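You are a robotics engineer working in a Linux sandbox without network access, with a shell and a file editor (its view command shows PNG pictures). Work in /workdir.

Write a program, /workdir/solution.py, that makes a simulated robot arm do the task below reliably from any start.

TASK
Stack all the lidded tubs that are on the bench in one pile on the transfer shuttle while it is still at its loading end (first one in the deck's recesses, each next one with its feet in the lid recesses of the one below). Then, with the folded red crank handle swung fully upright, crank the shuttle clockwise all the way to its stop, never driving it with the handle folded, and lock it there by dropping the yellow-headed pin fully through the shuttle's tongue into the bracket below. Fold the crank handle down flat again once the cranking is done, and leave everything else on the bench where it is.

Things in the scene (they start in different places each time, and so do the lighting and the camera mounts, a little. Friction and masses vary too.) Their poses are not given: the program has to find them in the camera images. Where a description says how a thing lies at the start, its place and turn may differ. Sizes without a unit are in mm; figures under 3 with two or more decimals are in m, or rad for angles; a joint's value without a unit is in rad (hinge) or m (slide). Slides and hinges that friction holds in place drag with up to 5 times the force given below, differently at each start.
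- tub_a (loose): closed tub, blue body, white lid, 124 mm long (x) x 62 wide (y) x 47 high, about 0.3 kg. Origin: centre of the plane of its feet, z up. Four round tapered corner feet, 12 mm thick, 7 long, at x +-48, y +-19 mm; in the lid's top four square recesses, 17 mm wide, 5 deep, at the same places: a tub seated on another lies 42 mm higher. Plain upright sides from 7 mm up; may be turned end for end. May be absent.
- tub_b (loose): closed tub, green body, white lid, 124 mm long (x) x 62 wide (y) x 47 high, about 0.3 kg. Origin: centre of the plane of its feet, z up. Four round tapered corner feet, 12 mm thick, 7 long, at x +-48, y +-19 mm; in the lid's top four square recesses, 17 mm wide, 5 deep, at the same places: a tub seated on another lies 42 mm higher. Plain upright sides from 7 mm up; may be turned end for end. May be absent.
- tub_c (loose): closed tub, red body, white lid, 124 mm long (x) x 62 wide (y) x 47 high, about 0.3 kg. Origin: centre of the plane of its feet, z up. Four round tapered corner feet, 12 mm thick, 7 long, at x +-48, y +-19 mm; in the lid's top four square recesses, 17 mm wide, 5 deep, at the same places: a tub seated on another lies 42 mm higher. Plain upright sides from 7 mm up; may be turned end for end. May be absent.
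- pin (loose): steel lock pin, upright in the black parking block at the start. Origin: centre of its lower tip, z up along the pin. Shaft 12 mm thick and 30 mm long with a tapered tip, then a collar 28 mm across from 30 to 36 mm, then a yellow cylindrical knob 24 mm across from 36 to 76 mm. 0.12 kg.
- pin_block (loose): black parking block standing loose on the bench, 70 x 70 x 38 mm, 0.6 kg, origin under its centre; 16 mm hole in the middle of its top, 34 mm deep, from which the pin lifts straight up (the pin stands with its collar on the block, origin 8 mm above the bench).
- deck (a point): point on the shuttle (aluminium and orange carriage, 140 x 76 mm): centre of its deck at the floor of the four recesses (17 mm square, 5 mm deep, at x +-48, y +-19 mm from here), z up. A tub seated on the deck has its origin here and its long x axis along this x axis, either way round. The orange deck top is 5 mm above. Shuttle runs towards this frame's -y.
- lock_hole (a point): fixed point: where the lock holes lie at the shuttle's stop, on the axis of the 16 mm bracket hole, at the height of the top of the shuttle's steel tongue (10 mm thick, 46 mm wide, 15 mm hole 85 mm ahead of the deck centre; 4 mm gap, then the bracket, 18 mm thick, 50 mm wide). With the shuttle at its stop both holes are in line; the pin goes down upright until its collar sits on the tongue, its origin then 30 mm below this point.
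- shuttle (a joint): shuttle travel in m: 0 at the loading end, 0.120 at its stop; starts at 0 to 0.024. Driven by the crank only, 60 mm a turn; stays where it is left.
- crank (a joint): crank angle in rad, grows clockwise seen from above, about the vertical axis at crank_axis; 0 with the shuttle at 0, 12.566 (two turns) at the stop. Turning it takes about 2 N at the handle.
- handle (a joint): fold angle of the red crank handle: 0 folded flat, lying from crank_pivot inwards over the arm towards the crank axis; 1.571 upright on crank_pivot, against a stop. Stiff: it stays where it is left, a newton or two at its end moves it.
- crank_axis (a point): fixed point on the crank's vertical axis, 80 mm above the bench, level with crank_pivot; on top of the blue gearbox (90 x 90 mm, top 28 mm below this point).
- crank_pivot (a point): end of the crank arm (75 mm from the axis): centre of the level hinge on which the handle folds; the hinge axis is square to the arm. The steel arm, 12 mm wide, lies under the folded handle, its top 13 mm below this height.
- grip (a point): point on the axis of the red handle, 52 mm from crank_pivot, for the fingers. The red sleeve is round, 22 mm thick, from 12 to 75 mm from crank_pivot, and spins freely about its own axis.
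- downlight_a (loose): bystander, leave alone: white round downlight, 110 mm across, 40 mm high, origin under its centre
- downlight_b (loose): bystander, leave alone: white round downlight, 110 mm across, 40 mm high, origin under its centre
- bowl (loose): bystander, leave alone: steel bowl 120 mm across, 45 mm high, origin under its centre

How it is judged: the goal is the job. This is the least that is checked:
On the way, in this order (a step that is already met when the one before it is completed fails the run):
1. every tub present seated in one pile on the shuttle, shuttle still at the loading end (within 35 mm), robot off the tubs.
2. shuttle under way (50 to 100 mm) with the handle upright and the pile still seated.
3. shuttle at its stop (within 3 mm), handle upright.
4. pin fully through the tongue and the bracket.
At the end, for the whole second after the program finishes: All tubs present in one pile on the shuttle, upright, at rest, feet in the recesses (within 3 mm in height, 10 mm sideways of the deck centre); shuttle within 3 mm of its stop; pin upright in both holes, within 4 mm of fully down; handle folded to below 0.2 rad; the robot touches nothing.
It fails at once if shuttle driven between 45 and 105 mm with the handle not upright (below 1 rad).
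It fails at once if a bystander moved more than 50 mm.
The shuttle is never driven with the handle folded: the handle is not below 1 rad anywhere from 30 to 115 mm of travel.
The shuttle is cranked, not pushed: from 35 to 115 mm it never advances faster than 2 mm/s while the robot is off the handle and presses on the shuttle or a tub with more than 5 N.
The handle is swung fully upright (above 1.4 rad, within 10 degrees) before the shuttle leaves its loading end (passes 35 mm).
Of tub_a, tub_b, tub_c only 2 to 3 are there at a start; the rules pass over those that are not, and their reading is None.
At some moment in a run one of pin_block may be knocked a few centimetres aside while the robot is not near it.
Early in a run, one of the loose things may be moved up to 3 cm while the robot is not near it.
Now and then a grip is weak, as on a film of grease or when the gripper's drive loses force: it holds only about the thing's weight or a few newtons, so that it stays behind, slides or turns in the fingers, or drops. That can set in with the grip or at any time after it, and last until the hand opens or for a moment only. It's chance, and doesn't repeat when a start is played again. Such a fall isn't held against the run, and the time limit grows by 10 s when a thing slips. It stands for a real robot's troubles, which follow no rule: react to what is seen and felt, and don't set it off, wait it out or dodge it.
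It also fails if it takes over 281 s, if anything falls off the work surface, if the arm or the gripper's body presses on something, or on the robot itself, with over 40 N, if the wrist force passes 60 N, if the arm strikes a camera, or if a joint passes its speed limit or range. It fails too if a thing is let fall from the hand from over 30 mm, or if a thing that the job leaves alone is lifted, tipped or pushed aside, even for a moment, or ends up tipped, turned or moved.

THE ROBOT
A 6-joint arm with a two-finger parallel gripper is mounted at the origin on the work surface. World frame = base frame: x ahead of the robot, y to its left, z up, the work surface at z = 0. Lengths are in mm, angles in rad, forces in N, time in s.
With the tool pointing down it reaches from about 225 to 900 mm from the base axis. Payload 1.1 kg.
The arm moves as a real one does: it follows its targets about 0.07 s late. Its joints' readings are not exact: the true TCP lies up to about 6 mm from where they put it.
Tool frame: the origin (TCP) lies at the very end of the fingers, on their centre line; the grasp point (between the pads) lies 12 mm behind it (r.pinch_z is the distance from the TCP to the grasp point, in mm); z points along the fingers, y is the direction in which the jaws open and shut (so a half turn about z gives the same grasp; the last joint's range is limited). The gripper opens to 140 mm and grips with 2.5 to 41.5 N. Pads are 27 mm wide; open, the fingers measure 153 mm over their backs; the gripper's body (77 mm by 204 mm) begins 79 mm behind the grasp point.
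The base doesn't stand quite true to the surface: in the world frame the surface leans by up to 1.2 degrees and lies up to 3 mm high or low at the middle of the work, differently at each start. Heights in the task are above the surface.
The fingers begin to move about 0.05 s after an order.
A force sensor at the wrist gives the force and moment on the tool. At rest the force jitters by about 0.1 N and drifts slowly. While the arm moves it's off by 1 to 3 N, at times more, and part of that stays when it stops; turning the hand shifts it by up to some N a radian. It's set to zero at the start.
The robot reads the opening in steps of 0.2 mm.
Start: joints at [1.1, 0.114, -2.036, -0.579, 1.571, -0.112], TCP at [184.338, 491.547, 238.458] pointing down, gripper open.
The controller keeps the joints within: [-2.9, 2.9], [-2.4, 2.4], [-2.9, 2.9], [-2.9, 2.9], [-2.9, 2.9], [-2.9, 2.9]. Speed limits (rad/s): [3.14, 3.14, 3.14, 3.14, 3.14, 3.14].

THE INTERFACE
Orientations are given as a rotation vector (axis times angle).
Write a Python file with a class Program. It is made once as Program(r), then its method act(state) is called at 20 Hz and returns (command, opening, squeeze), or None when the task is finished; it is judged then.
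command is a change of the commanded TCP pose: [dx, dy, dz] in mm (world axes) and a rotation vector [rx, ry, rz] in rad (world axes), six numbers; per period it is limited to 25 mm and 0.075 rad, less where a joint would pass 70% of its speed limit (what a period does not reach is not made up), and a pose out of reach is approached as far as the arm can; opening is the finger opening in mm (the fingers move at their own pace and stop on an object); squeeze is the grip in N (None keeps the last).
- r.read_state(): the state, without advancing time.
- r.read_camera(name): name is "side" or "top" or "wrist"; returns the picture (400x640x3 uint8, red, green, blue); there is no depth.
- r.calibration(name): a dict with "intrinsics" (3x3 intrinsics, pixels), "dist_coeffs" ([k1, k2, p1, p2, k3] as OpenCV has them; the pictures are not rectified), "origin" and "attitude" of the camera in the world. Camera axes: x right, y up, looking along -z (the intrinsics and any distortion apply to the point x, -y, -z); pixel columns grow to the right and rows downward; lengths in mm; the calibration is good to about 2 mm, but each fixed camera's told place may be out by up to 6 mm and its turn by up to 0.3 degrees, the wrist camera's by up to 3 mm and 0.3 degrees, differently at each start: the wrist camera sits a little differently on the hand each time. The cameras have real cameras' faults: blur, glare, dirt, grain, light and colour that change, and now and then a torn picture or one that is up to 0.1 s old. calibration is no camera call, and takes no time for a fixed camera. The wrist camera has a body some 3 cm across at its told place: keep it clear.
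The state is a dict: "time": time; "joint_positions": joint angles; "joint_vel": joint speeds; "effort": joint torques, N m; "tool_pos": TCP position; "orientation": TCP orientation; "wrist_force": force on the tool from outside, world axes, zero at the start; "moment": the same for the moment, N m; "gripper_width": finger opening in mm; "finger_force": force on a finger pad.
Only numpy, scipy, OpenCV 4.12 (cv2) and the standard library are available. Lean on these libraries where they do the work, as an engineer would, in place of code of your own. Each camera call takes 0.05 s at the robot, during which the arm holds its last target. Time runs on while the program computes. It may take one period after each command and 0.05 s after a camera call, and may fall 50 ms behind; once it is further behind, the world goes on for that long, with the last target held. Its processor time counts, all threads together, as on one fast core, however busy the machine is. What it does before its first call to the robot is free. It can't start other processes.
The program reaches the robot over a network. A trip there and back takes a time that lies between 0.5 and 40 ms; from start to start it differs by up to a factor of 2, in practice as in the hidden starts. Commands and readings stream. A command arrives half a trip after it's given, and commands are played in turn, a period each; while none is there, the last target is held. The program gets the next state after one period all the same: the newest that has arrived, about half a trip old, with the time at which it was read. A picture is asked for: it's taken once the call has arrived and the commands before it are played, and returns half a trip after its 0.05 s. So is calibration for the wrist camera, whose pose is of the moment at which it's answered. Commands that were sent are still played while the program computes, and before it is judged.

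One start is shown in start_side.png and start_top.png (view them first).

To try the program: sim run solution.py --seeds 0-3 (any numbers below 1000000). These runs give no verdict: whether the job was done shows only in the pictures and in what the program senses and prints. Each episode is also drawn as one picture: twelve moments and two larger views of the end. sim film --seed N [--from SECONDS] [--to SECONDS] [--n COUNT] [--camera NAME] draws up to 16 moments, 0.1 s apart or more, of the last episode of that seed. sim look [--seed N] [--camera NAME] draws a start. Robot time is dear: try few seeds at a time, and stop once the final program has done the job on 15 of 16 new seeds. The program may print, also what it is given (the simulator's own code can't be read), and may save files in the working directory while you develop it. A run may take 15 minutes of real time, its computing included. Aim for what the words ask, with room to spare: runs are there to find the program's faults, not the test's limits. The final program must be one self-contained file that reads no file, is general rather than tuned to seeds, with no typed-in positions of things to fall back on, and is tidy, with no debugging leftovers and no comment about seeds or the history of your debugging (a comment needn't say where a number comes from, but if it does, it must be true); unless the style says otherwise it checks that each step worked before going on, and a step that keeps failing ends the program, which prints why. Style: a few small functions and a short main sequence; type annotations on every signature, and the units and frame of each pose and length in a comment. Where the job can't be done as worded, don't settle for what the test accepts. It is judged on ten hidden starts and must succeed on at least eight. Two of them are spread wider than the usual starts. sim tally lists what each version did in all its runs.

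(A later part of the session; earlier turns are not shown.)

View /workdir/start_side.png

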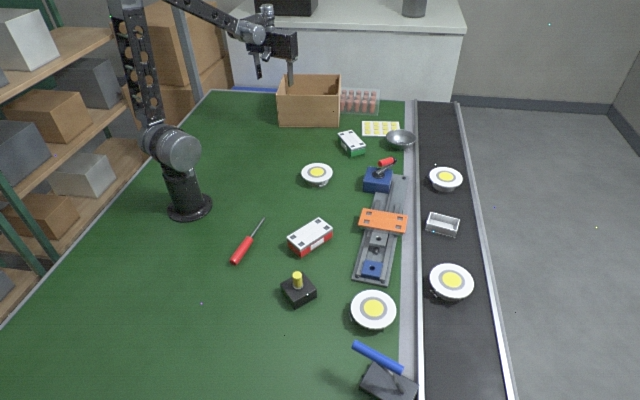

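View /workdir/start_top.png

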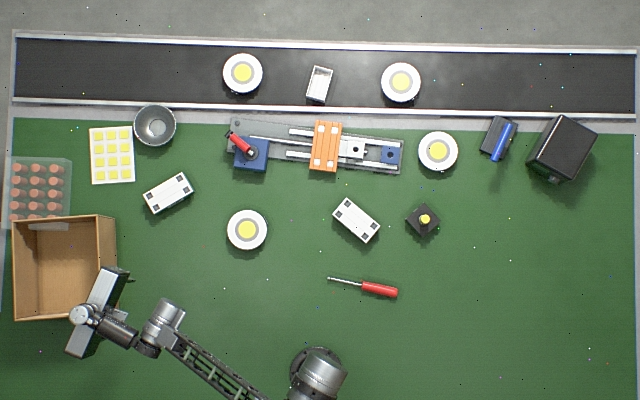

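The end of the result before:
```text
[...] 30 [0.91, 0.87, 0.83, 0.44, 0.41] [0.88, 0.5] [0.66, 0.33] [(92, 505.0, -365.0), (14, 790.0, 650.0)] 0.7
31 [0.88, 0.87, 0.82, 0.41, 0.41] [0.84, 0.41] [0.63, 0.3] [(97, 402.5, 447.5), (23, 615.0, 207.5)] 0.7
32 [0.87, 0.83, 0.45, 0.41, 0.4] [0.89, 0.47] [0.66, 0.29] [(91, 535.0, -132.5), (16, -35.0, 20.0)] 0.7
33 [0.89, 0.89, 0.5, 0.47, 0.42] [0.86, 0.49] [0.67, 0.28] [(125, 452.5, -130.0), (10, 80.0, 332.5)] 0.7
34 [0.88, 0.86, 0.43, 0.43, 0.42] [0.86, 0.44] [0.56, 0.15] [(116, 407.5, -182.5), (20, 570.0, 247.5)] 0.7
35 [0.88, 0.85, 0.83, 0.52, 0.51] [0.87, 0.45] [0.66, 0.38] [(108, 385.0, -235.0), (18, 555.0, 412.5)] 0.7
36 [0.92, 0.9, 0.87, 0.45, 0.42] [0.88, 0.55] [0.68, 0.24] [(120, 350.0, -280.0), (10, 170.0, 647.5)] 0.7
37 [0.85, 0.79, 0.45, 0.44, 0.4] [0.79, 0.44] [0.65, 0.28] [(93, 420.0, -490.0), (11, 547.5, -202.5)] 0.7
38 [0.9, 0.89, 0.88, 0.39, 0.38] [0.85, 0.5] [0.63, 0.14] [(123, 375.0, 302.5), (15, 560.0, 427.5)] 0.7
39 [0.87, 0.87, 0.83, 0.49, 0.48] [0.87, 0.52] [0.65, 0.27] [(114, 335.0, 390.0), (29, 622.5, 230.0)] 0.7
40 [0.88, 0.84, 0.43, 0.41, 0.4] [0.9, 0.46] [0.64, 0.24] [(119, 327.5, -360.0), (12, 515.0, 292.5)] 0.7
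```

```bash
cd /workdir; cat > solution.py <<'E'
"""Stack the tubs on the shuttle, crank it to its stop, pin it and fold the handle.

Units: mm, rad, N and s, unless a comment says pixels. A pose is a 4x4 matrix.
Poses, points and forces are in the bench frame unless a comment names another: the
robot's world frame, levelled once the deck is measured so that the bench is z = 0.
A hand pose is the TCP's. A face (lid, deck, ...) has its origin at its centre, z up.
"""
from __future__ import annotations

from dataclasses import dataclass, field, replace
from typing import Any, Callable, Generator, Sequence

import cv2
import numpy as np
from numpy.linalg import inv, norm
from numpy.typing import ArrayLike
from scipy.ndimage import gaussian_filter1d
from scipy.optimize import least_squares
from scipy.spatial.transform import Rotation

Array = np.ndarray
Channel = Callable[[Array], Array]  # RGB picture -> how much of one colour each pixel has
Command = tuple[Array, float, float]  # world pose change, opening, squeeze
Motion = Generator[Command, None, Any]

PERIOD = 0.05
TUB_WIDTH, TUB_HEIGHT, TUB_PITCH = 62.0, 47.0, 42.0
TUB_BITE = 31.0  # finger tips below the lid's top
DECK_HEIGHT = 42.0  # the orange top
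TONGUE = (0.0, -85.0, 4.0)  # top of the tongue's hole, deck frame
GEARBOX = (-50.0, 185.0, 10.0)  # centre of the gearbox's top, deck frame at zero travel
TRAVEL, FULL_CRANK = 120.0, 4 * np.pi
CRANK_RADIUS, SLEEVE_WIDTH, UPRIGHT = 75.0, 22.0, np.pi / 2
PIN_LENGTH, PIN_SHAFT, KNOB_WIDTH = 76.0, 30.0, 24.0
PIN_PARKED = 8.0  # height of the pin's tip in its block
PIN_BITE = 26.0  # finger tips below the knob's top
CLEAR_HEIGHT = 195.0  # finger tips clear a full pile and the upright handle
WIDE_OPEN = 140.0
MAX_FORCE = 35.0


class Fault(Exception):
    """A step did not work; it may be tried again."""


class GiveUp(Exception):
    """A step keeps failing; the program ends."""


def require(condition: bool, problem: str) -> None:
    if not condition:
        raise Fault(problem)


# ---------------------------------------------------------------- geometry

def pose(position: ArrayLike = (0, 0, 0), rotvec: ArrayLike = (0, 0, 0)) -> Array:
    matrix = np.eye(4)
    matrix[:3, :3], matrix[:3, 3] = Rotation.from_rotvec(rotvec).as_matrix(), position
    return matrix


def up(height: float) -> Array:
    return pose((0, 0, height))


def turn(yaw: float) -> Array:
    return pose(rotvec=(0, 0, yaw))


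def apply(frame: Array, points: ArrayLike) -> Array:
    return np.asarray(points, float) @ frame[:3, :3].T + frame[:3, 3]


def yaw_of(frame: Array) -> float:
    return float(np.arctan2(frame[1, 0], frame[0, 0]))


def tilt_of(frame: Array) -> float:
    return float(np.arccos(np.clip(frame[2, 2], -1, 1)))


def gap(a: Array, b: Array) -> float:
    """Horizontal distance between two poses."""
    return float(norm(a[:2, 3] - b[:2, 3]))


def change(start: Array, goal: Array) -> Array:
    """Shift and rotation vector from one pose to another, in the axes of their common frame."""
    return np.r_[goal[:3, 3] - start[:3, 3], Rotation.from_matrix(goal[:3, :3] @ start[:3, :3].T).as_rotvec()]


def at_height(frame: Array, height: float) -> Array:
    return up(height - frame[2, 3]) @ frame


def outward(frame: Array) -> Array:
    """The frame or its half turn, whichever points x away from the base and so spares the last joint."""
    return frame if frame[:2, 0] @ frame[:2, 3] >= 0 else frame @ turn(np.pi)


def hand_over(frame: Array, height: float) -> Array:
    """Hand pose pointing straight down, `height` above the frame's origin and with its yaw."""
    return pose(frame[:3, 3]) @ turn(yaw_of(frame)) @ pose((0, 0, height), (np.pi, 0, 0))


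def rectangle(length: float, width: float) -> Array:
    return np.array([[1, 1], [-1, 1], [-1, -1], [1, -1]]) * [length / 2, width / 2]


def circle(diameter: float, corners: int = 24) -> Array:
    angles = np.linspace(0, 2 * np.pi, corners, endpoint=False)
    return diameter / 2 * np.c_[np.cos(angles), np.sin(angles)]


def cylinder(diameter: float, bottom: float, top: float) -> Array:
    """Points on both rims of a cylinder about z."""
    return np.array([(x, y, z) for x, y in circle(diameter) for z in (bottom, top)])


# ---------------------------------------------------------------- vision

def white(rgb: Array) -> Array:
    return np.minimum(rgb[..., 0], rgb[..., 2])


def orange(rgb: Array) -> Array:
    return rgb[..., 0] - rgb[..., 2]


def blue(rgb: Array) -> Array:
    return rgb[..., 2] - np.minimum(rgb[..., 0], rgb[..., 1])


def red(rgb: Array) -> Array:
    return rgb[..., 0] - rgb[..., 1] - np.abs(rgb[..., 1] - rgb[..., 2])


def yellow(rgb: Array) -> Array:
    return np.minimum(rgb[..., 0], rgb[..., 1]) - rgb[..., 2]


class Face:
    """A flat face of one colour with holes in it; polygons run anticlockwise in the face's frame."""

    def __init__(self, channel: Channel, rim: Array, holes: Sequence[Array] = ()) -> None:
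        self.channel = channel
        self.polygons = [rim] + [hole[::-1] for hole in holes]
        points, normals = [], []
        for polygon in self.polygons:
            for corner, side in zip(polygon, np.roll(polygon, -1, axis=0) - polygon):
                for share in np.linspace(0, 1, max(int(norm(side) / 2.5), 4))[1:-1]:
                    points.append([*(corner + share * side), 0])
                    normals.append(np.array([side[1], -side[0], 0]) / norm(side))
        self.points, self.normals = np.array(points), np.array(normals)  # normals point off the face

    def draw(self, yaw: float, scale: float, half: int) -> Array:
        """Picture of the face from above, `scale` mm per pixel, `half` pixels each way."""
        fine = np.zeros((8 * half + 4,) * 2, np.uint8)
        corners = [(polygon @ turn(yaw)[:2, :2].T / scale + half) * 4 + 2 for polygon in self.polygons]
        cv2.fillPoly(fine, [np.int32(c) for c in corners], 255)
        return cv2.resize(np.float32(fine), None, fx=0.25, fy=0.25, interpolation=cv2.INTER_AREA)


RECESSES = [rectangle(17, 17) + centre for centre in rectangle(96, 38)]
LID_FACE = Face(white, rectangle(124, TUB_WIDTH), RECESSES)
DECK_FACE = Face(orange, rectangle(140, 76), RECESSES)
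GEARBOX_FACE = Face(blue, rectangle(90, 90))
TONGUE_FACE = Face(white, rectangle(46, 46), [circle(15)])
SLEEVE = cylinder(SLEEVE_WIDTH, 12, 75)  # handle frame: origin on the hinge, z along the handle
KNOB = cylinder(KNOB_WIDTH, 36, PIN_LENGTH)  # pin frame: origin at the tip, z along the pin


@dataclass
class View:
    """A picture with its camera; the camera frame has x right, y down and z forward."""
    image: Array
    intrinsics: Array
    distortion: Array
    camera: Array

    def project(self, points: Array) -> Array:
        """Pixels of the points."""
        local = apply(inv(self.camera), points)
        pixels = cv2.projectPoints(local.reshape(-1, 3), np.zeros(3), np.zeros(3), self.intrinsics, self.distortion)[0]
        return pixels.reshape(*local.shape[:-1], 2)

    def cast(self, pixels: Array, plane: Array) -> Array:
        """Where the pixels' rays meet the xy plane of a pose, in that pose's frame."""
        rays = cv2.undistortPoints(np.float64(pixels).reshape(-1, 1, 2), self.intrinsics, self.distortion)[:, 0]
        camera = inv(plane) @ self.camera
        rays = np.c_[rays, np.ones(len(rays))] @ camera[:3, :3].T
        return camera[:3, 3] - rays * camera[2, 3] / rays[:, 2:]

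    def rectify(self, plane: Array, scale: float, half: int) -> Array:
        """The xy plane of a pose seen square on (x along the rows), `scale` mm per pixel, `half` pixels each way."""
        grid = np.array([[scale, 0, -half * scale], [0, scale, -half * scale], [0, 0, 0], [0, 0, 1]])
        to_ray = (inv(self.camera) @ plane @ grid)[:3]
        maps = cv2.initUndistortRectifyMap(self.intrinsics, self.distortion, inv(to_ray), np.eye(3),
                                           (2 * half + 1,) * 2, cv2.CV_32FC1)
        return cv2.remap(self.image, *maps, cv2.INTER_LINEAR, borderMode=cv2.BORDER_REPLICATE)


def band_pass(picture: Array) -> Array:
    return cv2.GaussianBlur(picture, (0, 0), 1) - cv2.GaussianBlur(picture, (0, 0), 2.5)


def search_face(view: View, face: Face, near: Array, reach: float, swing: float,
                count: int = 1) -> list[tuple[float, Array]]:
    """Best matches (correlation, pose) in the plane of `near`, within `reach` and `swing` of yaw of it."""
    scale = 2.5  # mm per pixel
    half, centre = int(norm(face.points, axis=1).max() / scale) + 5, int(reach / scale)
    picture = band_pass(face.channel(view.rectify(near, scale, centre + half)))
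    picture /= np.sqrt(cv2.GaussianBlur(picture ** 2, (0, 0), 4)) + 1
    yaws = np.linspace(-swing, swing, 2 * int(swing / 0.07) + 1)
    scores = []
    for yaw in yaws:
        drawn = face.draw(yaw, scale, half)
        mask = np.float32(cv2.dilate(drawn, np.ones((5, 5))) > 0)
        template = band_pass(drawn) * mask
        energy = cv2.matchTemplate(picture ** 2, mask, cv2.TM_CCORR) + 0.05 * mask.sum()
        scores.append(cv2.matchTemplate(picture, template / norm(template), cv2.TM_CCORR) / np.sqrt(energy))
    scores = np.array(scores)
    best, found = scores.max(axis=0), []
    for _ in range(count):
        _, score, _, (col, row) = cv2.minMaxLoc(best)
        shift = pose(((col - centre) * scale, (row - centre) * scale, 0))
        found.append((score, near @ shift @ turn(yaws[scores[:, row, col].argmax()])))
        cv2.circle(best, (col, row), int(55 / scale), -1, cv2.FILLED)
    return found


def find_edges(view: View, face: Face, frame: Array, reach: float) -> tuple[Array, Array]:
    """Indices of the face's outline points that have an edge within `reach`, and those edges' pixels."""
    ends = view.project(apply(frame, [face.points - reach * face.normals, face.points + reach * face.normals]))
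    pixels = np.float32(np.linspace(*ends, int(8 * reach) + 1, axis=1))
    profiles = cv2.remap(face.channel(view.image), pixels, None, cv2.INTER_CUBIC)
    fall = -gaussian_filter1d(profiles, 2, axis=1, order=1, mode="nearest")
    peak = fall.argmax(axis=1)
    visible = ((pixels > 1) & (pixels < np.array(view.image.shape[1::-1]) - 2)).all(axis=(1, 2))
    index = np.flatnonzero(visible & (peak > 1) & (peak < fall.shape[1] - 2) & (fall.max(axis=1) > 1))
    require(len(index) > 15, "an outline is not where it was expected")
    return index, pixels[index, peak[index]]


def edge_errors(view: View, face: Face, frame: Array, edges: tuple[Array, Array]) -> Array:
    """How far outside the face's outline each edge lies."""
    index, pixels = edges
    return ((view.cast(pixels, frame) - face.points[index]) * face.normals[index]).sum(axis=1)


def fit_face(view: View, face: Face, guess: Array, height_spread: float = 5.0,
             tilt_spread: float = 0.02) -> tuple[Array, float]:
    """Pose of the face close to `guess`, and the share of its outline that the picture confirms."""
    spread = np.array([5, 5, height_spread, tilt_spread, tilt_spread, 0.1, 0.3])  # last: bleed of the colour

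    def placed(x: Array) -> Array:
        return guess @ pose(*(x * spread)[:6].reshape(2, 3))

    def errors(x: Array, edges: tuple[Array, Array], reach: float) -> Array:
        return np.r_[(edge_errors(view, face, placed(x), edges) - x[6] * spread[6]) * 6 / reach, x / 2]

    x = np.zeros(7)
    for reach in (6, 3, 2):
        edges = find_edges(view, face, placed(x), reach)
        fit = least_squares(errors, x, loss="cauchy", max_nfev=15, args=(edges, reach))
        x = fit.x
    return placed(x), np.sum(np.abs(fit.fun[:-7]) < 2) / len(face.points)


def locate_face(view: View, face: Face, near: Array, reach: float, swing: float) -> Array:
    """Measured pose of a face that lies within `reach` and `swing` of yaw of `near`."""
    frame, confirmed = fit_face(view, face, search_face(view, face, near, reach, swing)[0][1])
    require(confirmed > 0.45, f"no clear {face.channel.__name__} face in the wrist picture")
    return frame


def fit_deck_and_mount(views: Sequence[View], decks: Sequence[Array]) -> tuple[Array, Array]:
    """The deck's pose and the wrist camera's correction (camera frame) that make all views agree."""
    edges = [find_edges(view, DECK_FACE, deck, 2) for view, deck in zip(views, decks)]
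    spread = np.array([5, 5, 5, 0.02, 0.02, 0.1, 2, 2, 2, 0.003, 0.003, 0.003, 0.3])

    def unpack(x: Array) -> tuple[Array, Array, float]:
        v = x * spread
        return decks[0] @ pose(v[0:3], v[3:6]), pose(v[6:9], v[9:12]), v[12]

    def errors(x: Array) -> Array:
        deck, mount, bleed = unpack(x)
        misses = [edge_errors(replace(v, camera=v.camera @ mount), DECK_FACE, deck, e) for v, e in zip(views, edges)]
        return np.r_[2 * (np.concatenate(misses) - bleed), x]

    return unpack(least_squares(errors, np.zeros(13), loss="soft_l1", max_nfev=20).x)[:2]


def silhouette(view: View, points: Array) -> Array:
    """Mask of the convex body with these corner points."""
    mask = np.zeros(view.image.shape[:2], np.uint8)
    return cv2.fillConvexPoly(mask, cv2.convexHull(np.int32(np.round(view.project(points)))), 1)


def fit_body(view: View, channel: Channel, body: Callable[[Array], Array], guesses: ArrayLike,
             spread: ArrayLike) -> Array:
    """Parameters for which the convex `body` (parameters -> points) has the outline of a coloured blob."""
    colour = cv2.GaussianBlur(channel(view.image), (0, 0), 1)
    guess = max(np.array(guesses, float), key=lambda g: cv2.mean(colour, silhouette(view, body(g)))[0])
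    inside = silhouette(view, body(guess))
    level = np.percentile(colour[inside > 0], 70) if inside.any() else 0
    require(level > 20, f"nothing {channel.__name__} where it was expected")
    blob = np.uint8(colour > 0.45 * level) & cv2.dilate(inside, np.ones((51, 51)))
    blob = cv2.morphologyEx(blob, cv2.MORPH_OPEN, np.ones((5, 5)))
    labels = cv2.connectedComponents(cv2.morphologyEx(blob, cv2.MORPH_CLOSE, np.ones((7, 7))))[1]
    overlap = np.bincount(labels[inside > 0], minlength=2)[1:]
    require(overlap.any(), f"nothing {channel.__name__} where it was expected")
    directions = circle(2, 32).T
    extent = (np.argwhere(labels == 1 + overlap.argmax())[:, ::-1] @ directions).max(axis=0)  # pixels

    def errors(x: Array) -> Array:
        return np.r_[(view.project(body(guess + x * spread)) @ directions).max(axis=0) - extent, x]

    fit = least_squares(errors, np.zeros(len(guess)), loss="soft_l1", max_nfev=30)
    require(np.median(np.abs(fit.fun[:len(extent)])) < 3, f"the {channel.__name__} thing has the wrong shape")
    return guess + fit.x * spread


WORK_CENTRE, WORK_REACH = pose((450, 0, 0)), 650.0  # the square of bench searched in the top picture


def spot_tubs(view: View) -> list[Array]:
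    """Rough poses of the lids in the top picture."""
    matches = search_face(view, LID_FACE, WORK_CENTRE @ up(TUB_HEIGHT), WORK_REACH, np.pi / 2, count=3)
    return [lid for score, lid in matches if score > 0.57]


def spot_deck(view: View) -> Array:
    """Rough pose of the deck in the top picture, with its y towards the gearbox."""
    score, deck = search_face(view, DECK_FACE, WORK_CENTRE @ up(DECK_HEIGHT), WORK_REACH, np.pi / 2)[0]
    require(score > 0.45, "the shuttle is not in the top picture")
    return max(deck, deck @ turn(np.pi), key=lambda d: search_face(view, GEARBOX_FACE, d @ pose(GEARBOX), 40, 0)[0][0])


def spot_pin(view: View) -> Array:
    """Rough pose of the parked pin in the top picture: a yellow dot that is darker all round."""
    scale, knob_height = 2.5, 70.0  # mm per pixel; mm
    half = int(WORK_REACH / scale)
    picture = view.rectify(WORK_CENTRE @ up(knob_height), scale, half)
    radius = np.hypot(*np.mgrid[-13:14, -13:14]) * scale
    dot, ring = radius < 10, (radius > 20) & (radius < 31)
    light = cv2.blur(picture[..., 1], (3, 3))
    yellower = cv2.filter2D(yellow(picture), -1, dot / dot.sum() - ring / ring.sum())
    lighter = light - cv2.dilate(light, np.uint8(ring))
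    col, row = cv2.minMaxLoc(np.maximum(yellower, 0) * np.maximum(lighter, 0))[3]
    return WORK_CENTRE @ pose(((col - half) * scale, (row - half) * scale, PIN_PARKED))


# ---------------------------------------------------------------- arm

class Arm:
    """Motions, as generators of one command a period, and readings in the bench frame."""

    def __init__(self, robot: Any) -> None:
        self.robot = robot
        self.state = robot.read_state()
        self.bench = np.eye(4)  # the bench frame in the world
        self.mount = np.eye(4)  # the true wrist camera in the frame of the told one
        self.target = self.home = self.hand
        self.opening, self.squeeze = WIDE_OPEN, 20.0

    @property
    def hand(self) -> Array:
        return inv(self.bench) @ pose(self.state["tool_pos"], self.state["orientation"])

    @property
    def force(self) -> Array:
        return self.state["wrist_force"] @ self.bench[:3, :3]

    def holds(self, width: float) -> bool:
        return abs(self.state["gripper_width"] - width) < 4

    def level(self, bench: Array) -> None:
        """Make `bench`, given in the present bench frame, the new bench frame."""
        self.bench, self.target, self.home = self.bench @ bench, inv(bench) @ self.target, inv(bench) @ self.home

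    def command(self, target: Array) -> Command:
        step = change(self.bench @ self.target, self.bench @ target)
        self.target = target
        return step, self.opening, self.squeeze

    def wait(self, seconds: float) -> Motion:
        for _ in range(round(seconds / PERIOD)):
            yield self.command(self.target)

    def move(self, goal: Array, speed: float = 260.0, limit: float = MAX_FORCE) -> Motion:
        """Go straight to `goal` at a mean `speed`; back off if the force changes by more than `limit`."""
        start, step, rest = self.target, change(self.target, goal), self.force
        seconds = max(norm(step[:3]) / speed, np.sqrt(norm(step[:3]) / 300), norm(step[3:]) / 0.85, 0.2)
        passed = [start]
        for share in (1 - np.cos(np.linspace(0, np.pi, int(seconds / PERIOD) + 2)[1:])) / 2:
            if norm(self.force - rest) > limit and norm(self.force) > norm(rest):
                yield from (self.command(earlier) for earlier in passed[:-8:-1])
                raise Fault("the hand ran into something")
            target = pose(rotvec=share * step[3:]) @ start
            target[:3, 3] = start[:3, 3] + share * step[:3]
            passed.append(target)
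            yield self.command(target)

    def travel(self, goal: Array, height: float = CLEAR_HEIGHT) -> Motion:
        """Go to `goal` with the finger tips at `height` or more on the way."""
        if gap(self.target, goal) > 1 or norm(change(self.target, goal)[3:]) > 0.02:
            for end in (self.target, goal):
                if end[2, 3] < height - 1:
                    yield from self.move(at_height(end, height))
        yield from self.move(goal)

    def lower(self, height: float, push: float, speed: float = 12.0) -> Motion:
        """Sink, giving way sideways, until held up by `push` or down at `height`."""
        yield from self.wait(0.25)
        rest = self.force
        while self.target[2, 3] > height and (load := self.force - rest)[2] < push:
            yield self.command(pose((*give_way(load[:2], 1.5), -speed * PERIOD)) @ self.target)
        yield from self.wait(0.15)
        yield from self.move(at_height(self.target, self.hand[2, 3] - 0.3))

    def fingers(self, opening: float) -> Motion:
        """Move the fingers and wait until they stand still."""
        self.opening, before = opening, np.inf
        yield from self.wait(0.15)
        for _ in range(30):
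            if abs(self.state["gripper_width"] - before) < 0.5:
                break
            before = self.state["gripper_width"]
            yield from self.wait(0.15)

    def grasp(self, hand: Array, width: float, squeeze: float, room: float) -> Motion:
        """Come down to `hand` with `room` beside each pad and close on a thing `width` thick."""
        self.opening, self.squeeze = width + 2 * room, squeeze
        yield from self.move(at_height(hand, min(self.target[2, 3], hand[2, 3] + 55)))
        yield from self.fingers(self.opening)
        yield from self.move(hand, speed=45, limit=10)
        yield from self.fingers(0)
        require(self.holds(width), "the fingers missed what they were to grip")

    def release(self) -> Motion:
        """Let go, with the fingers opened only a little, and rise clear."""
        if self.opening == 0:
            yield from self.fingers(min(self.state["gripper_width"] + 16, WIDE_OPEN))
        yield from self.move(up(50) @ self.target)
        self.opening = WIDE_OPEN

    def look(self, camera: str = "wrist") -> Motion:
        """Return a View taken at rest: the median of three pictures, against grain and tearing."""
        yield from self.wait(0.35)
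        a, b, c = (self.robot.read_camera(camera) for _ in range(3))
        image = np.float32(np.clip(a, np.minimum(b, c), np.maximum(b, c)))
        told = self.robot.calibration(camera)
        frame = inv(self.bench) @ pose(told["origin"], told["attitude"]) @ pose(rotvec=(np.pi, 0, 0))
        return View(image, told["intrinsics"], told["dist_coeffs"], frame @ self.mount if camera == "wrist" else frame)

    def look_from(self, hand: Array, height: float = CLEAR_HEIGHT) -> Motion:
        yield from self.travel(hand, height)
        return (yield from self.look())

    def survey(self) -> Motion:
        """Return the top camera's View with the arm out of the way."""
        yield from self.travel(self.home, self.home[2, 3])
        return (yield from self.look("top"))

    def sweep(self, hinge: Array, point: Array, angle: float, speed: float) -> Motion:
        """Take the gripped `point` of the handle anticlockwise about the z axis of `hinge` to a stop about
        `angle` away, giving way to forces across the path. The hand keeps its orientation."""
        start, rest = self.target, self.force
        x, y, along = apply(inv(hinge), point)
        radius, bearing = np.hypot(x, y), np.arctan2(y, x)
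        end, pace, drags = bearing + angle, 0.0, []
        while (left := (end - bearing) * radius) > -12:
            require(self.holds(SLEEVE_WIDTH), "the handle slipped out of the fingers")
            load = (self.force - rest) @ (hinge @ turn(bearing))[:3, :3]  # radial, forward, axial
            require(norm(load) < MAX_FORCE, "the handle is jammed")
            if left > 8:
                drags.append(-load[1])
            elif -load[1] > 6 + (np.median(drags[-12:]) if len(drags) > 12 else 10):
                break
            pace = min(pace + 120 * PERIOD, speed, max(10, 2 * left - 10))
            bearing += pace * PERIOD / radius
            radius, along = (radius, along) + give_way(load[::2], 3)
            yield self.command(pose(apply(hinge @ turn(bearing), (radius, 0, along)) - point) @ start)
        yield from self.wait(0.2)
        yield from self.move(self.hand)


def give_way(load: Array, ignored: float) -> Array:
    """One period's shift along the part of `load` that exceeds `ignored`."""
    return 0.6 * PERIOD * (load - np.clip(load, -ignored, ignored))


# ---------------------------------------------------------------- the job

@dataclass
class Scene:
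    """What has been measured so far."""
    deck: Array  # the deck's top; the shuttle runs towards its -y
    axis: Array  # crank_axis, with the deck's orientation
    crank: float  # crank angle, clockwise from zero travel
    fold: float = 0.0  # handle angle, from flat
    loose: list[Array] = field(default_factory=list)  # rough poses of the lids still on the bench
    stacked: int = 0

    @property
    def top(self) -> Array:
        """Nominal pose of the pile's top face."""
        return self.deck @ up(self.stacked * TUB_PITCH)

    def handle(self, crank: float, fold: float) -> Array:
        """Handle frame: origin at crank_pivot, z along the handle, y along its hinge."""
        return self.axis @ turn(np.pi - crank) @ pose((CRANK_RADIUS, 0, 0), (0, fold - UPRIGHT, 0))


def measure_scene(arm: Arm) -> Motion:
    """Find shuttle and tubs, calibrate the wrist camera on the deck, level the frame; return the Scene."""
    overview = yield from arm.survey()
    rough, lids = spot_deck(overview), spot_tubs(overview)
    views = []
    for yaw in (1.3, 0.0, -1.3):
        views.append((yield from arm.look_from(hand_over(rough @ turn(yaw), 80), 0 if views else CLEAR_HEIGHT)))
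    deck, mount = fit_deck_and_mount(views, [locate_face(view, DECK_FACE, rough, 35, 0.15) for view in views])
    level_deck = at_height(pose(deck[:3, 3]) @ turn(yaw_of(deck)), DECK_HEIGHT)
    bench = deck @ inv(level_deck)
    require(tilt_of(bench) < 0.05, "the deck does not look level")
    arm.mount = arm.mount @ mount
    arm.level(bench)

    nominal = level_deck @ pose(GEARBOX)
    view = yield from arm.look_from(hand_over(nominal @ pose((-65, 25, 0)), 85), 0)
    rough = search_face(view, GEARBOX_FACE, nominal, 40, 0)[0][1]
    gearbox, confirmed = fit_face(view, GEARBOX_FACE, rough, tilt_spread=0.001)
    require(confirmed > 0.4, "the gearbox is not beside the shuttle")
    across, travelled, _ = apply(inv(nominal), gearbox[:3, 3])
    return Scene(level_deck, nominal @ pose((across, travelled, 28)), travelled / TRAVEL * FULL_CRANK,
                 loose=[inv(bench) @ lid for lid in lids])


def lid_in_hand(arm: Arm, expected: Array) -> Motion:
    """Return the held tub's lid pose in the hand frame, given where it should be in that frame."""
    view = yield from arm.look()
    require(arm.holds(TUB_WIDTH), "the tub slipped out of the fingers")
    lid, confirmed = fit_face(view, LID_FACE, arm.hand @ expected)
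    held = inv(arm.hand) @ lid
    slip = inv(expected) @ held
    require(confirmed > 0.3 and norm(slip[:3, 3]) < 7 and tilt_of(slip) < 0.1, "the tub slid in the fingers")
    return held


def place_tub(arm: Arm, scene: Scene, rough: Array) -> Motion:
    """Move the tub whose lid is near `rough` onto the pile and check that it is seated."""
    view = yield from arm.look_from(hand_over(outward(rough), 85))
    lid = locate_face(view, LID_FACE, outward(rough), 55, np.pi / 2)
    lid = outward(lid)
    yield from arm.grasp(hand_over(lid @ up(-TUB_BITE), 0), TUB_WIDTH, squeeze=35, room=7)
    grasp = arm.target
    held = inv(grasp) @ lid
    try:
        yield from arm.move(up(14) @ grasp, speed=35)
        held = yield from lid_in_hand(arm, held)
        seat = scene.top @ up(TUB_PITCH)
        height = max(seat[2, 3] - TUB_BITE + 18, 122)
        yield from arm.travel(up(18) @ seat @ inv(held), height)
        held = yield from lid_in_hand(arm, held)
    except Fault:
        if arm.holds(TUB_WIDTH):
            yield from arm.lower(grasp[2, 3], push=6, speed=25)
        raise
    yield from arm.move(up(8) @ seat @ inv(held), speed=30, limit=12)
    yield from arm.lower(arm.target[2, 3] - 13, push=9)
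    yield from arm.release()
    view = yield from arm.look_from(hand_over(seat, 60), 0)
    miss = inv(seat) @ locate_face(view, LID_FACE, seat, 30, 0.4)
    require(norm(miss[:2, 3]) < 7 and abs(miss[2, 3]) < 3.5 and tilt_of(miss) < 0.035, "the tub is not seated")
    scene.stacked += 1


def loose_tubs(arm: Arm, scene: Scene) -> Motion:
    view = yield from arm.survey()
    return [lid for lid in spot_tubs(view) if gap(lid, scene.deck) > 55]


def stack_tubs(arm: Arm, scene: Scene) -> Motion:
    """Stack every tub, the nearest first: later the pile would be in the way of the gripper's body."""
    lids, scene.loose = scene.loose, []
    while lids := lids or (yield from loose_tubs(arm, scene)):
        lids.sort(key=lambda lid: gap(lid, scene.deck))
        yield from place_tub(arm, scene, lids.pop(0))
    require(scene.stacked >= 2, "fewer than two tubs were found")


def measure_handle(arm: Arm, scene: Scene) -> Motion:
    """Update the crank and fold angles from a wrist picture."""
    def sleeve(x: Array) -> Array:
        return apply(up(x[2]) @ scene.handle(x[0], x[1]), SLEEVE)

    middle = outward(scene.handle(scene.crank, UPRIGHT) @ pose((-25, 0, 0)))
    view = yield from arm.look_from(at_height(hand_over(middle, 0), CLEAR_HEIGHT))
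    guesses = [(scene.crank + more, fold, 0) for more in np.linspace(-0.75, 0.75, 11) for fold in np.linspace(0, UPRIGHT, 8)]
    scene.crank, scene.fold, _ = fit_body(view, red, sleeve, guesses, (0.3, 0.5, 1.5))


def swing_handle(arm: Arm, scene: Scene, goal: float) -> Motion:
    """Swing the handle to the stop at fold angle `goal`; its end pivots between the pads."""
    yield from measure_handle(arm, scene)
    if abs(scene.fold - goal) < 0.1:
        return
    tip = apply(scene.handle(scene.crank, scene.fold), (0, 0, 70))
    pivot = scene.handle(scene.crank, UPRIGHT)
    yield from arm.grasp(hand_over(pose(tip) @ turn(yaw_of(outward(pivot))), -11), SLEEVE_WIDTH, squeeze=18, room=10)
    hinge = pivot @ pose(rotvec=(np.copysign(np.pi / 2, scene.fold - goal), 0, 0))
    yield from arm.sweep(hinge, tip, abs(goal - scene.fold), speed=40)
    yield from arm.release()
    yield from measure_handle(arm, scene)
    require(abs(scene.fold - goal) < 0.1, f"the handle stands at {scene.fold:.2f} rad")


def crank_shuttle(arm: Arm, scene: Scene) -> Motion:
    """Raise the handle if it is not upright, and crank the shuttle against its stop."""
    yield from swing_handle(arm, scene, UPRIGHT)
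    grip = apply(scene.handle(scene.crank, scene.fold), (0, 0, 52))
    hand = hand_over(pose(grip) @ turn(yaw_of(scene.deck)), -14)
    yield from arm.travel(at_height(hand, CLEAR_HEIGHT))
    yield from arm.grasp(hand, SLEEVE_WIDTH, squeeze=35, room=10)
    try:
        for command in arm.sweep(scene.axis @ pose(rotvec=(np.pi, 0, 0)), grip, FULL_CRANK - scene.crank, speed=75):
            x, y, _ = apply(inv(scene.axis @ turn(np.pi - scene.crank)), arm.hand[:3, 3])
            scene.crank -= np.arctan2(y, x)
            yield command
    finally:
        pass
    yield from arm.release()
    yield from measure_handle(arm, scene)
    require(abs(scene.crank - FULL_CRANK) < 0.12, "the crank is not at its stop")


def measure_hole(arm: Arm, scene: Scene) -> Motion:
    """Check that the pile arrived whole at the stop; return the pose of the tongue's hole, x away from the pile."""
    scene.deck = scene.axis @ up(-28) @ inv(pose(GEARBOX)) @ pose((0, -TRAVEL, 0))
    view = yield from arm.look_from(hand_over(scene.top, 70))
    miss = inv(scene.top) @ locate_face(view, LID_FACE, scene.top, 30, 0.2)
    require(norm(miss[:3, 3]) < 9, "the pile is not at the shuttle's stop")
    nominal = scene.deck @ pose(TONGUE) @ turn(-np.pi / 2)
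    view = yield from arm.look_from(hand_over(nominal, 40))
    hole, confirmed = fit_face(view, TONGUE_FACE, nominal, height_spread=1, tilt_spread=0.001)
    require(confirmed > 0.25 and gap(hole, nominal) < 5, "the tongue's hole is not over the bracket")
    return hole


def measure_pin(view: View, near: Array, reach: float, height_spread: float) -> Array:
    """Position of the tip of the upright pin that stands within `reach` of `near`."""
    steps = np.arange(-reach, reach + 1, 12)
    guesses = [near[:3, 3] + (x, y, 0) for x in steps for y in steps]
    return fit_body(view, yellow, lambda tip: KNOB + tip, guesses, (20, 20, height_spread))


def roomy_yaw(scene: Scene, place: Array, wanted: float) -> float:
    """Hand yaw at `place`, near `wanted`, that keeps the gripper's body off the pile and the handle."""
    obstacles = np.r_[apply(scene.top, LID_FACE.points), apply(scene.handle(scene.crank, scene.fold), SLEEVE)]

    def merit(yaw: float) -> float:
        local = apply(inv(pose(place[:3, 3]) @ turn(yaw)), obstacles)[:, :2]
        return min((np.abs(local) - (39, 102)).max(axis=1).min(), 25) - abs(yaw - wanted)

    return max(np.arctan2(place[1, 3], place[0, 3]) + np.linspace(-1.8, 1.8, 37), key=merit)


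def lock_shuttle(arm: Arm, scene: Scene, hole: Array) -> Motion:
    """Take the pin from its block and put it through the tongue into the bracket."""
    parked = spot_pin((yield from arm.survey()))
    for height, reach in ((CLEAR_HEIGHT, 60), (PIN_PARKED + PIN_LENGTH + 20, 0)):
        parked = parked @ turn(roomy_yaw(scene, parked, yaw_of(hole)))
        view = yield from arm.look_from(at_height(hand_over(parked, 0), height))
        parked = pose(measure_pin(view, parked, reach, 2))
    parked = parked @ turn(yaw_of(arm.target))
    yield from arm.grasp(hand_over(parked, PIN_LENGTH - PIN_BITE), KNOB_WIDTH, squeeze=35, room=10)
    yield from arm.move(up(14) @ arm.target, speed=35)
    view = yield from arm.look()
    measure_pin(view, up(14) @ parked, 0, 10)
    above = hand_over(hole, PIN_LENGTH - PIN_BITE + 10)
    yield from arm.travel(above, CLEAR_HEIGHT + 40)
    view = yield from arm.look()
    measure_pin(view, up(10) @ hole, 0, 10)
    bottom = above[2, 3] - 10 - PIN_SHAFT
    yield from arm.lower(bottom - 8, push=8)
    require(arm.hand[2, 3] < bottom + 7, "the pin did not go in")
    yield from arm.release()
    view = yield from arm.look()
    tip = measure_pin(view, up(-PIN_SHAFT) @ hole, 0, 10)


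def attempt(step: Callable[..., Motion], arm: Arm, *args: Any, tries: int = 4) -> Motion:
    """Run a step until it works and return its result."""
    for _ in range(tries):
        try:
            return (yield from step(arm, *args))
        except Fault as fault:
            print(f"{arm.state['time']:.0f} s, {step.__name__}: {fault}")
        yield from arm.release()
    raise GiveUp(f"{step.__name__} failed {tries} times")


def job(arm: Arm) -> Motion:
    scene = yield from attempt(measure_scene, arm)
    yield from attempt(stack_tubs, arm, scene, tries=6)
    yield from attempt(crank_shuttle, arm, scene)
    hole = yield from attempt(measure_hole, arm, scene)
    yield from attempt(lock_shuttle, arm, scene, hole)
    yield from attempt(swing_handle, arm, scene, 0.0)
    print(f"Done: {scene.stacked} tubs stacked, shuttle locked at its stop, handle folded.")


class Program:
    def __init__(self, r: Any) -> None:
        cv2.setNumThreads(1)
        self.arm = Arm(r)
        self.commands = job(self.arm)

    def act(self, state: dict[str, Any]) -> Command | None:
        self.arm.state = state
        try:
            return next(self.commands, None)
        except (Fault, GiveUp) as reason:
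            print(f"Stopped: {reason}.")
            return None
E
cat > dev/hook.py <<'E'

# ---- dev hooks
import pickle as _pk, time as _tm
np.set_printoptions(suppress=True,linewidth=170)
_LOG={'v':[],'s':[]}; _A=[]
def _t(): return f"[{_A[0].state['time']:.1f} v{len(_LOG['v'])-1}]"
def _show(f): return np.r_[f[:3,3].round(1),np.degrees(Rotation.from_matrix(f[:3,:3]).as_euler('zyx'))[::-1].round(2)]
_look=Arm.look
def _l(self,camera='wrist'):
    v=yield from _look(self,camera)
    _LOG['v'].append((self.state['time'],camera,np.uint8(v.image),v.intrinsics,v.distortion,v.camera,self.hand,[]))
    return v
Arm.look=_l
_ff=fit_face
def fit_face(view,face,guess,*a,**k):
    f,q=_ff(view,face,guess,*a,**k); _P(_t(),'face',face.channel.__name__,_show(f),round(q,2),'d',(f-guess)[:3,3].round(1))
    if view.camera is _LOG['v'][-1][5]: _LOG['v'][-1][-1].append(apply(f,face.points))
    return f,q
_fb=fit_body
def fit_body(view,ch,body,g,*a,**k):
    x=_fb(view,ch,body,g,*a,**k); _P(_t(),'body',ch.__name__,x.round(3),'hand',_A[0].hand[:3,3].round(1)); _LOG['v'][-1][-1].append(body(x)); return x
_fm=fit_deck_and_mount
def fit_deck_and_mount(*a):
    d,m=_fm(*a); _P('deck',_show(d),'mount',_show(m)); return d,m
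_lo=Arm.lower
def _lower(self,h,*a,**k):
    s=self.target; r=yield from _lo(self,h,*a,**k); _P(_t(),'lower from',s[:3,3].round(1),'to',self.hand[:3,3].round(1),'min',round(h,1)); return r
Arm.lower=_lower
_TXT=[]; _print=print
def _P(*a): _TXT.append(' '.join(str(x) for x in a))
def print(*a): _P('!!',*a); _print(*a)
_Prog=Program
class Program(_Prog):
    def __init__(s,r):
        super().__init__(r); _A.append(s.arm); s.tag='%d'%(abs(r.calibration('top')['origin'][0])*1000%100000)
    def act(s,st):
        c=None
        try:
            c=super().act(st); a=s.arm
            _LOG['s'].append(np.r_[st['time'],a.target[:3,3],st['tool_pos'],st['wrist_force'],st['gripper_width'],st['finger_force'],a.opening,a.squeeze,st['joint_positions'],st['moment']])
            return c
        finally:
            if len(_LOG['s'])==1: _print('tag',s.tag)
            if c is None or len(_LOG['s'])%600==0:
                _pk.dump(_LOG,open(f'/workdir/dev/log_{s.tag}.pkl','wb'))
            if c is None or len(_LOG['s'])%40==0: open(f'/workdir/dev/log_{s.tag}.txt','w').write('\n'.join(_TXT)+'\n')
E
cat > dev/run.sh <<'E'
cd /workdir; cat solution.py dev/hook.py $2 > dev/dbg.py; sim run dev/dbg.py --seeds $1 | tee -a dev/runs.txt
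E
cat > dev/sheet.py <<'E'
import sys,pickle,cv2,numpy as np
sys.path.insert(0,'/workdir'); from solution import View
I=[]
for a in sys.argv[1:]:
  tag,_,ids=a.partition(':'); V=pickle.load(open(f'/workdir/dev/log_{tag}.pkl','rb'))['v']
  for i in ([int(x) for x in ids.split(',')] if ids else range(len(V))):
    t,n,im,K,d,c,h,P=V[i]; v=View(im,K,d,c); im=im[...,::-1].copy()
    for p in P:
        for u in v.project(p): cv2.circle(im,tuple(int(x) for x in np.round(u*4)),3,(255,0,255),-1,cv2.LINE_AA,2)
    cv2.putText(im,f'{tag} v{i} {t:.1f}',(5,22),0,.7,(0,0,255),2); I.append(im)
c=2 if len(I)<=6 else 3 if len(I)<=12 else 5
while len(I)%c: I.append(I[0]*0)
m=np.vstack([np.hstack(I[i:i+c]) for i in range(0,len(I),c)])
if c==5: m=cv2.resize(m,None,fx=.6,fy=.6,interpolation=cv2.INTER_AREA)
cv2.imwrite('/workdir/dev/m.png',m)
E
time bash dev/run.sh 0; cat dev/log_*.txt
```

```text
seed 0: stopped at 138.41 s: the force at the wrist passed 60 N (138.41 s, 1.46 s of it while the program computed)
  peaks (forces smoothed over 0.04 s; joint_speed as a share of its limit): {'wrist_N': 61.08, 'joint_speed': 0.48}
  printed:
    tag 99787
    61 s, crank_shuttle: the handle slipped out of the fingers
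    135 s, swing_handle: the handle stands at -0.40 rad
seed 0 drawn, picture: /workdir/pics/film_3_0.png
1 run
[9.1 v3] face orange [622.4   86.7   43.6    0.72   0.35  -6.39] 0.95 d [-0.1  0.9  1.6]
[9.1 v3] face orange [620.3   87.6   43.9    1.35   0.46  -6.32] 0.94 d [-0.1 -1.   1.9]
[9.1 v3] face orange [620.7   89.9   43.4    1.17   0.19  -6.18] 0.95 d [-0.1 -1.1  1.4]
deck [622.    88.5   43.     0.46   0.03  -6.29] mount [-2.2   0.5   0.1   0.46  0.23  0.05]
[11.5 v4] face blue [592.7  285.7   50.9    0.01   0.07  -6.22] 0.93 d [ 1.9  0.  -1.1]
[14.6 v5] face white [444.   -19.9   48.7    0.35  -0.21 -75.21] 1.0 d [ 0.  -1.8  1.9]
[18.2 v6] face white [444.1  -19.3   63.2    0.33  -0.34 -75.1 ] 0.72 d [0.1 0.2 0.1]
[21.3 v7] face white [621.9   88.8  102.4    0.06  -0.21  -6.33] 0.69 d [0.1 0.1 0.3]
[23.5 v7] lower from [621.9  88.2  60.6] to [623.6  88.4  53.4] min 47.6
[25.1 v8] face white [623.    88.6   83.9    0.69   0.14  -6.26] 0.96 d [ 1.1  0.  -0.1]
[28.0 v9] face white [ 421.7  -177.6    48.2     0.38   -0.38   30.66] 1.0 d [ 0.1 -1.2  0.2]
[31.7 v10] face white [ 420.9  -177.7    57.6     0.52   -0.51   30.76] 0.73 d [-0.7 -0.3 -5.1]
[34.5 v11] face white [621.8   88.8  144.3   -0.03   0.07  -6.26] 0.74 d [-0.1 -0.2  0.3]
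[36.7 v11] lower from [622.9  88.5 107.7] to [624.8  88.7 100.4] min 94.7
[38.3 v12] face white [623.3   88.9  126.2    0.56  -0.42  -6.33] 0.97 d [1.3 0.4 0.2]
[41.1 v13] face white [419.6  391.5   50.     0.29   0.04  -2.38] 1.0 d [ 2.1 -1.9  6.5]
[44.7 v14] face white [419.3  391.8   64.8    0.22   0.68  -2.23] 0.65 d [-0.2  0.1  0.2]
[47.4 v15] face white [621.7   88.7  186.2    0.17  -0.33  -6.28] 0.67 d [0.  0.3 0.8]
[49.7 v15] lower from [622.4  88.  144. ] to [624.2  88.4 136.9] min 131.0
[51.3 v16] face white [623.    88.6  167.4    0.47   0.07  -6.42] 0.97 d [ 1.1  0.1 -0.6]
[58.1 v18] body red [  0.857   0.301 -12.712] hand [562.6 325.2 194.8]
!! 61 s, crank_shuttle: the handle slipped out of the fingers
[63.5 v19] body red [  0.859   0.337 -11.697] hand [563.9 327.7 194.9]
[73.1 v20] body red [ 0.899  1.497 11.083] hand [564.9 326.1 194.5]
[93.0 v21] body red [12.544  1.491 10.452] hand [543.9 290.6 195. ]
[94.8 v22] face white [611.4  -22.4  167.3    0.35   0.28  -6.37] 0.98 d [-0.1  0.9 -0.7]
[98.0 v23] face white [ 600.3  -108.7    49.9     0.02   -0.01  -96.12] 0.98 d [ 0.6 -1.3  3.9]
[106.8 v25] body yellow [ 355.394 -341.743    2.14 ] hand [ 354.9 -344.6  195.2]
[108.3 v26] body yellow [ 356.112 -339.524   -2.373] hand [ 355.4 -341.4  104.5]
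[112.0 v27] body yellow [ 358.11  -338.034   14.092] hand [ 356.2 -339.3   62.1]
[115.4 v28] body yellow [ 602.044 -107.505   62.731] hand [ 600.2 -109.   110.5]
[120.4 v28] lower from [ 600.3 -108.7  109.9] to [ 600.7 -105.7   61.5] min 61.9
[121.6 v29] body yellow [ 603.06  -100.302    0.872] hand [ 600.3 -105.9  110.9]
[124.7 v30] body red [12.547  1.489 10.322] hand [542.8 290.3 195. ]
[134.7 v31] body red [12.589 -0.401  0.532] hand [542.6 290.  194.6]
!! 135 s, swing_handle: the handle stands at -0.40 rad
[136.2 v32] body red [12.599 -0.408  1.129] hand [543.  292.2 194.7]

real	4m15.221s
user	0m0.025s
sys	0m0.024s
```

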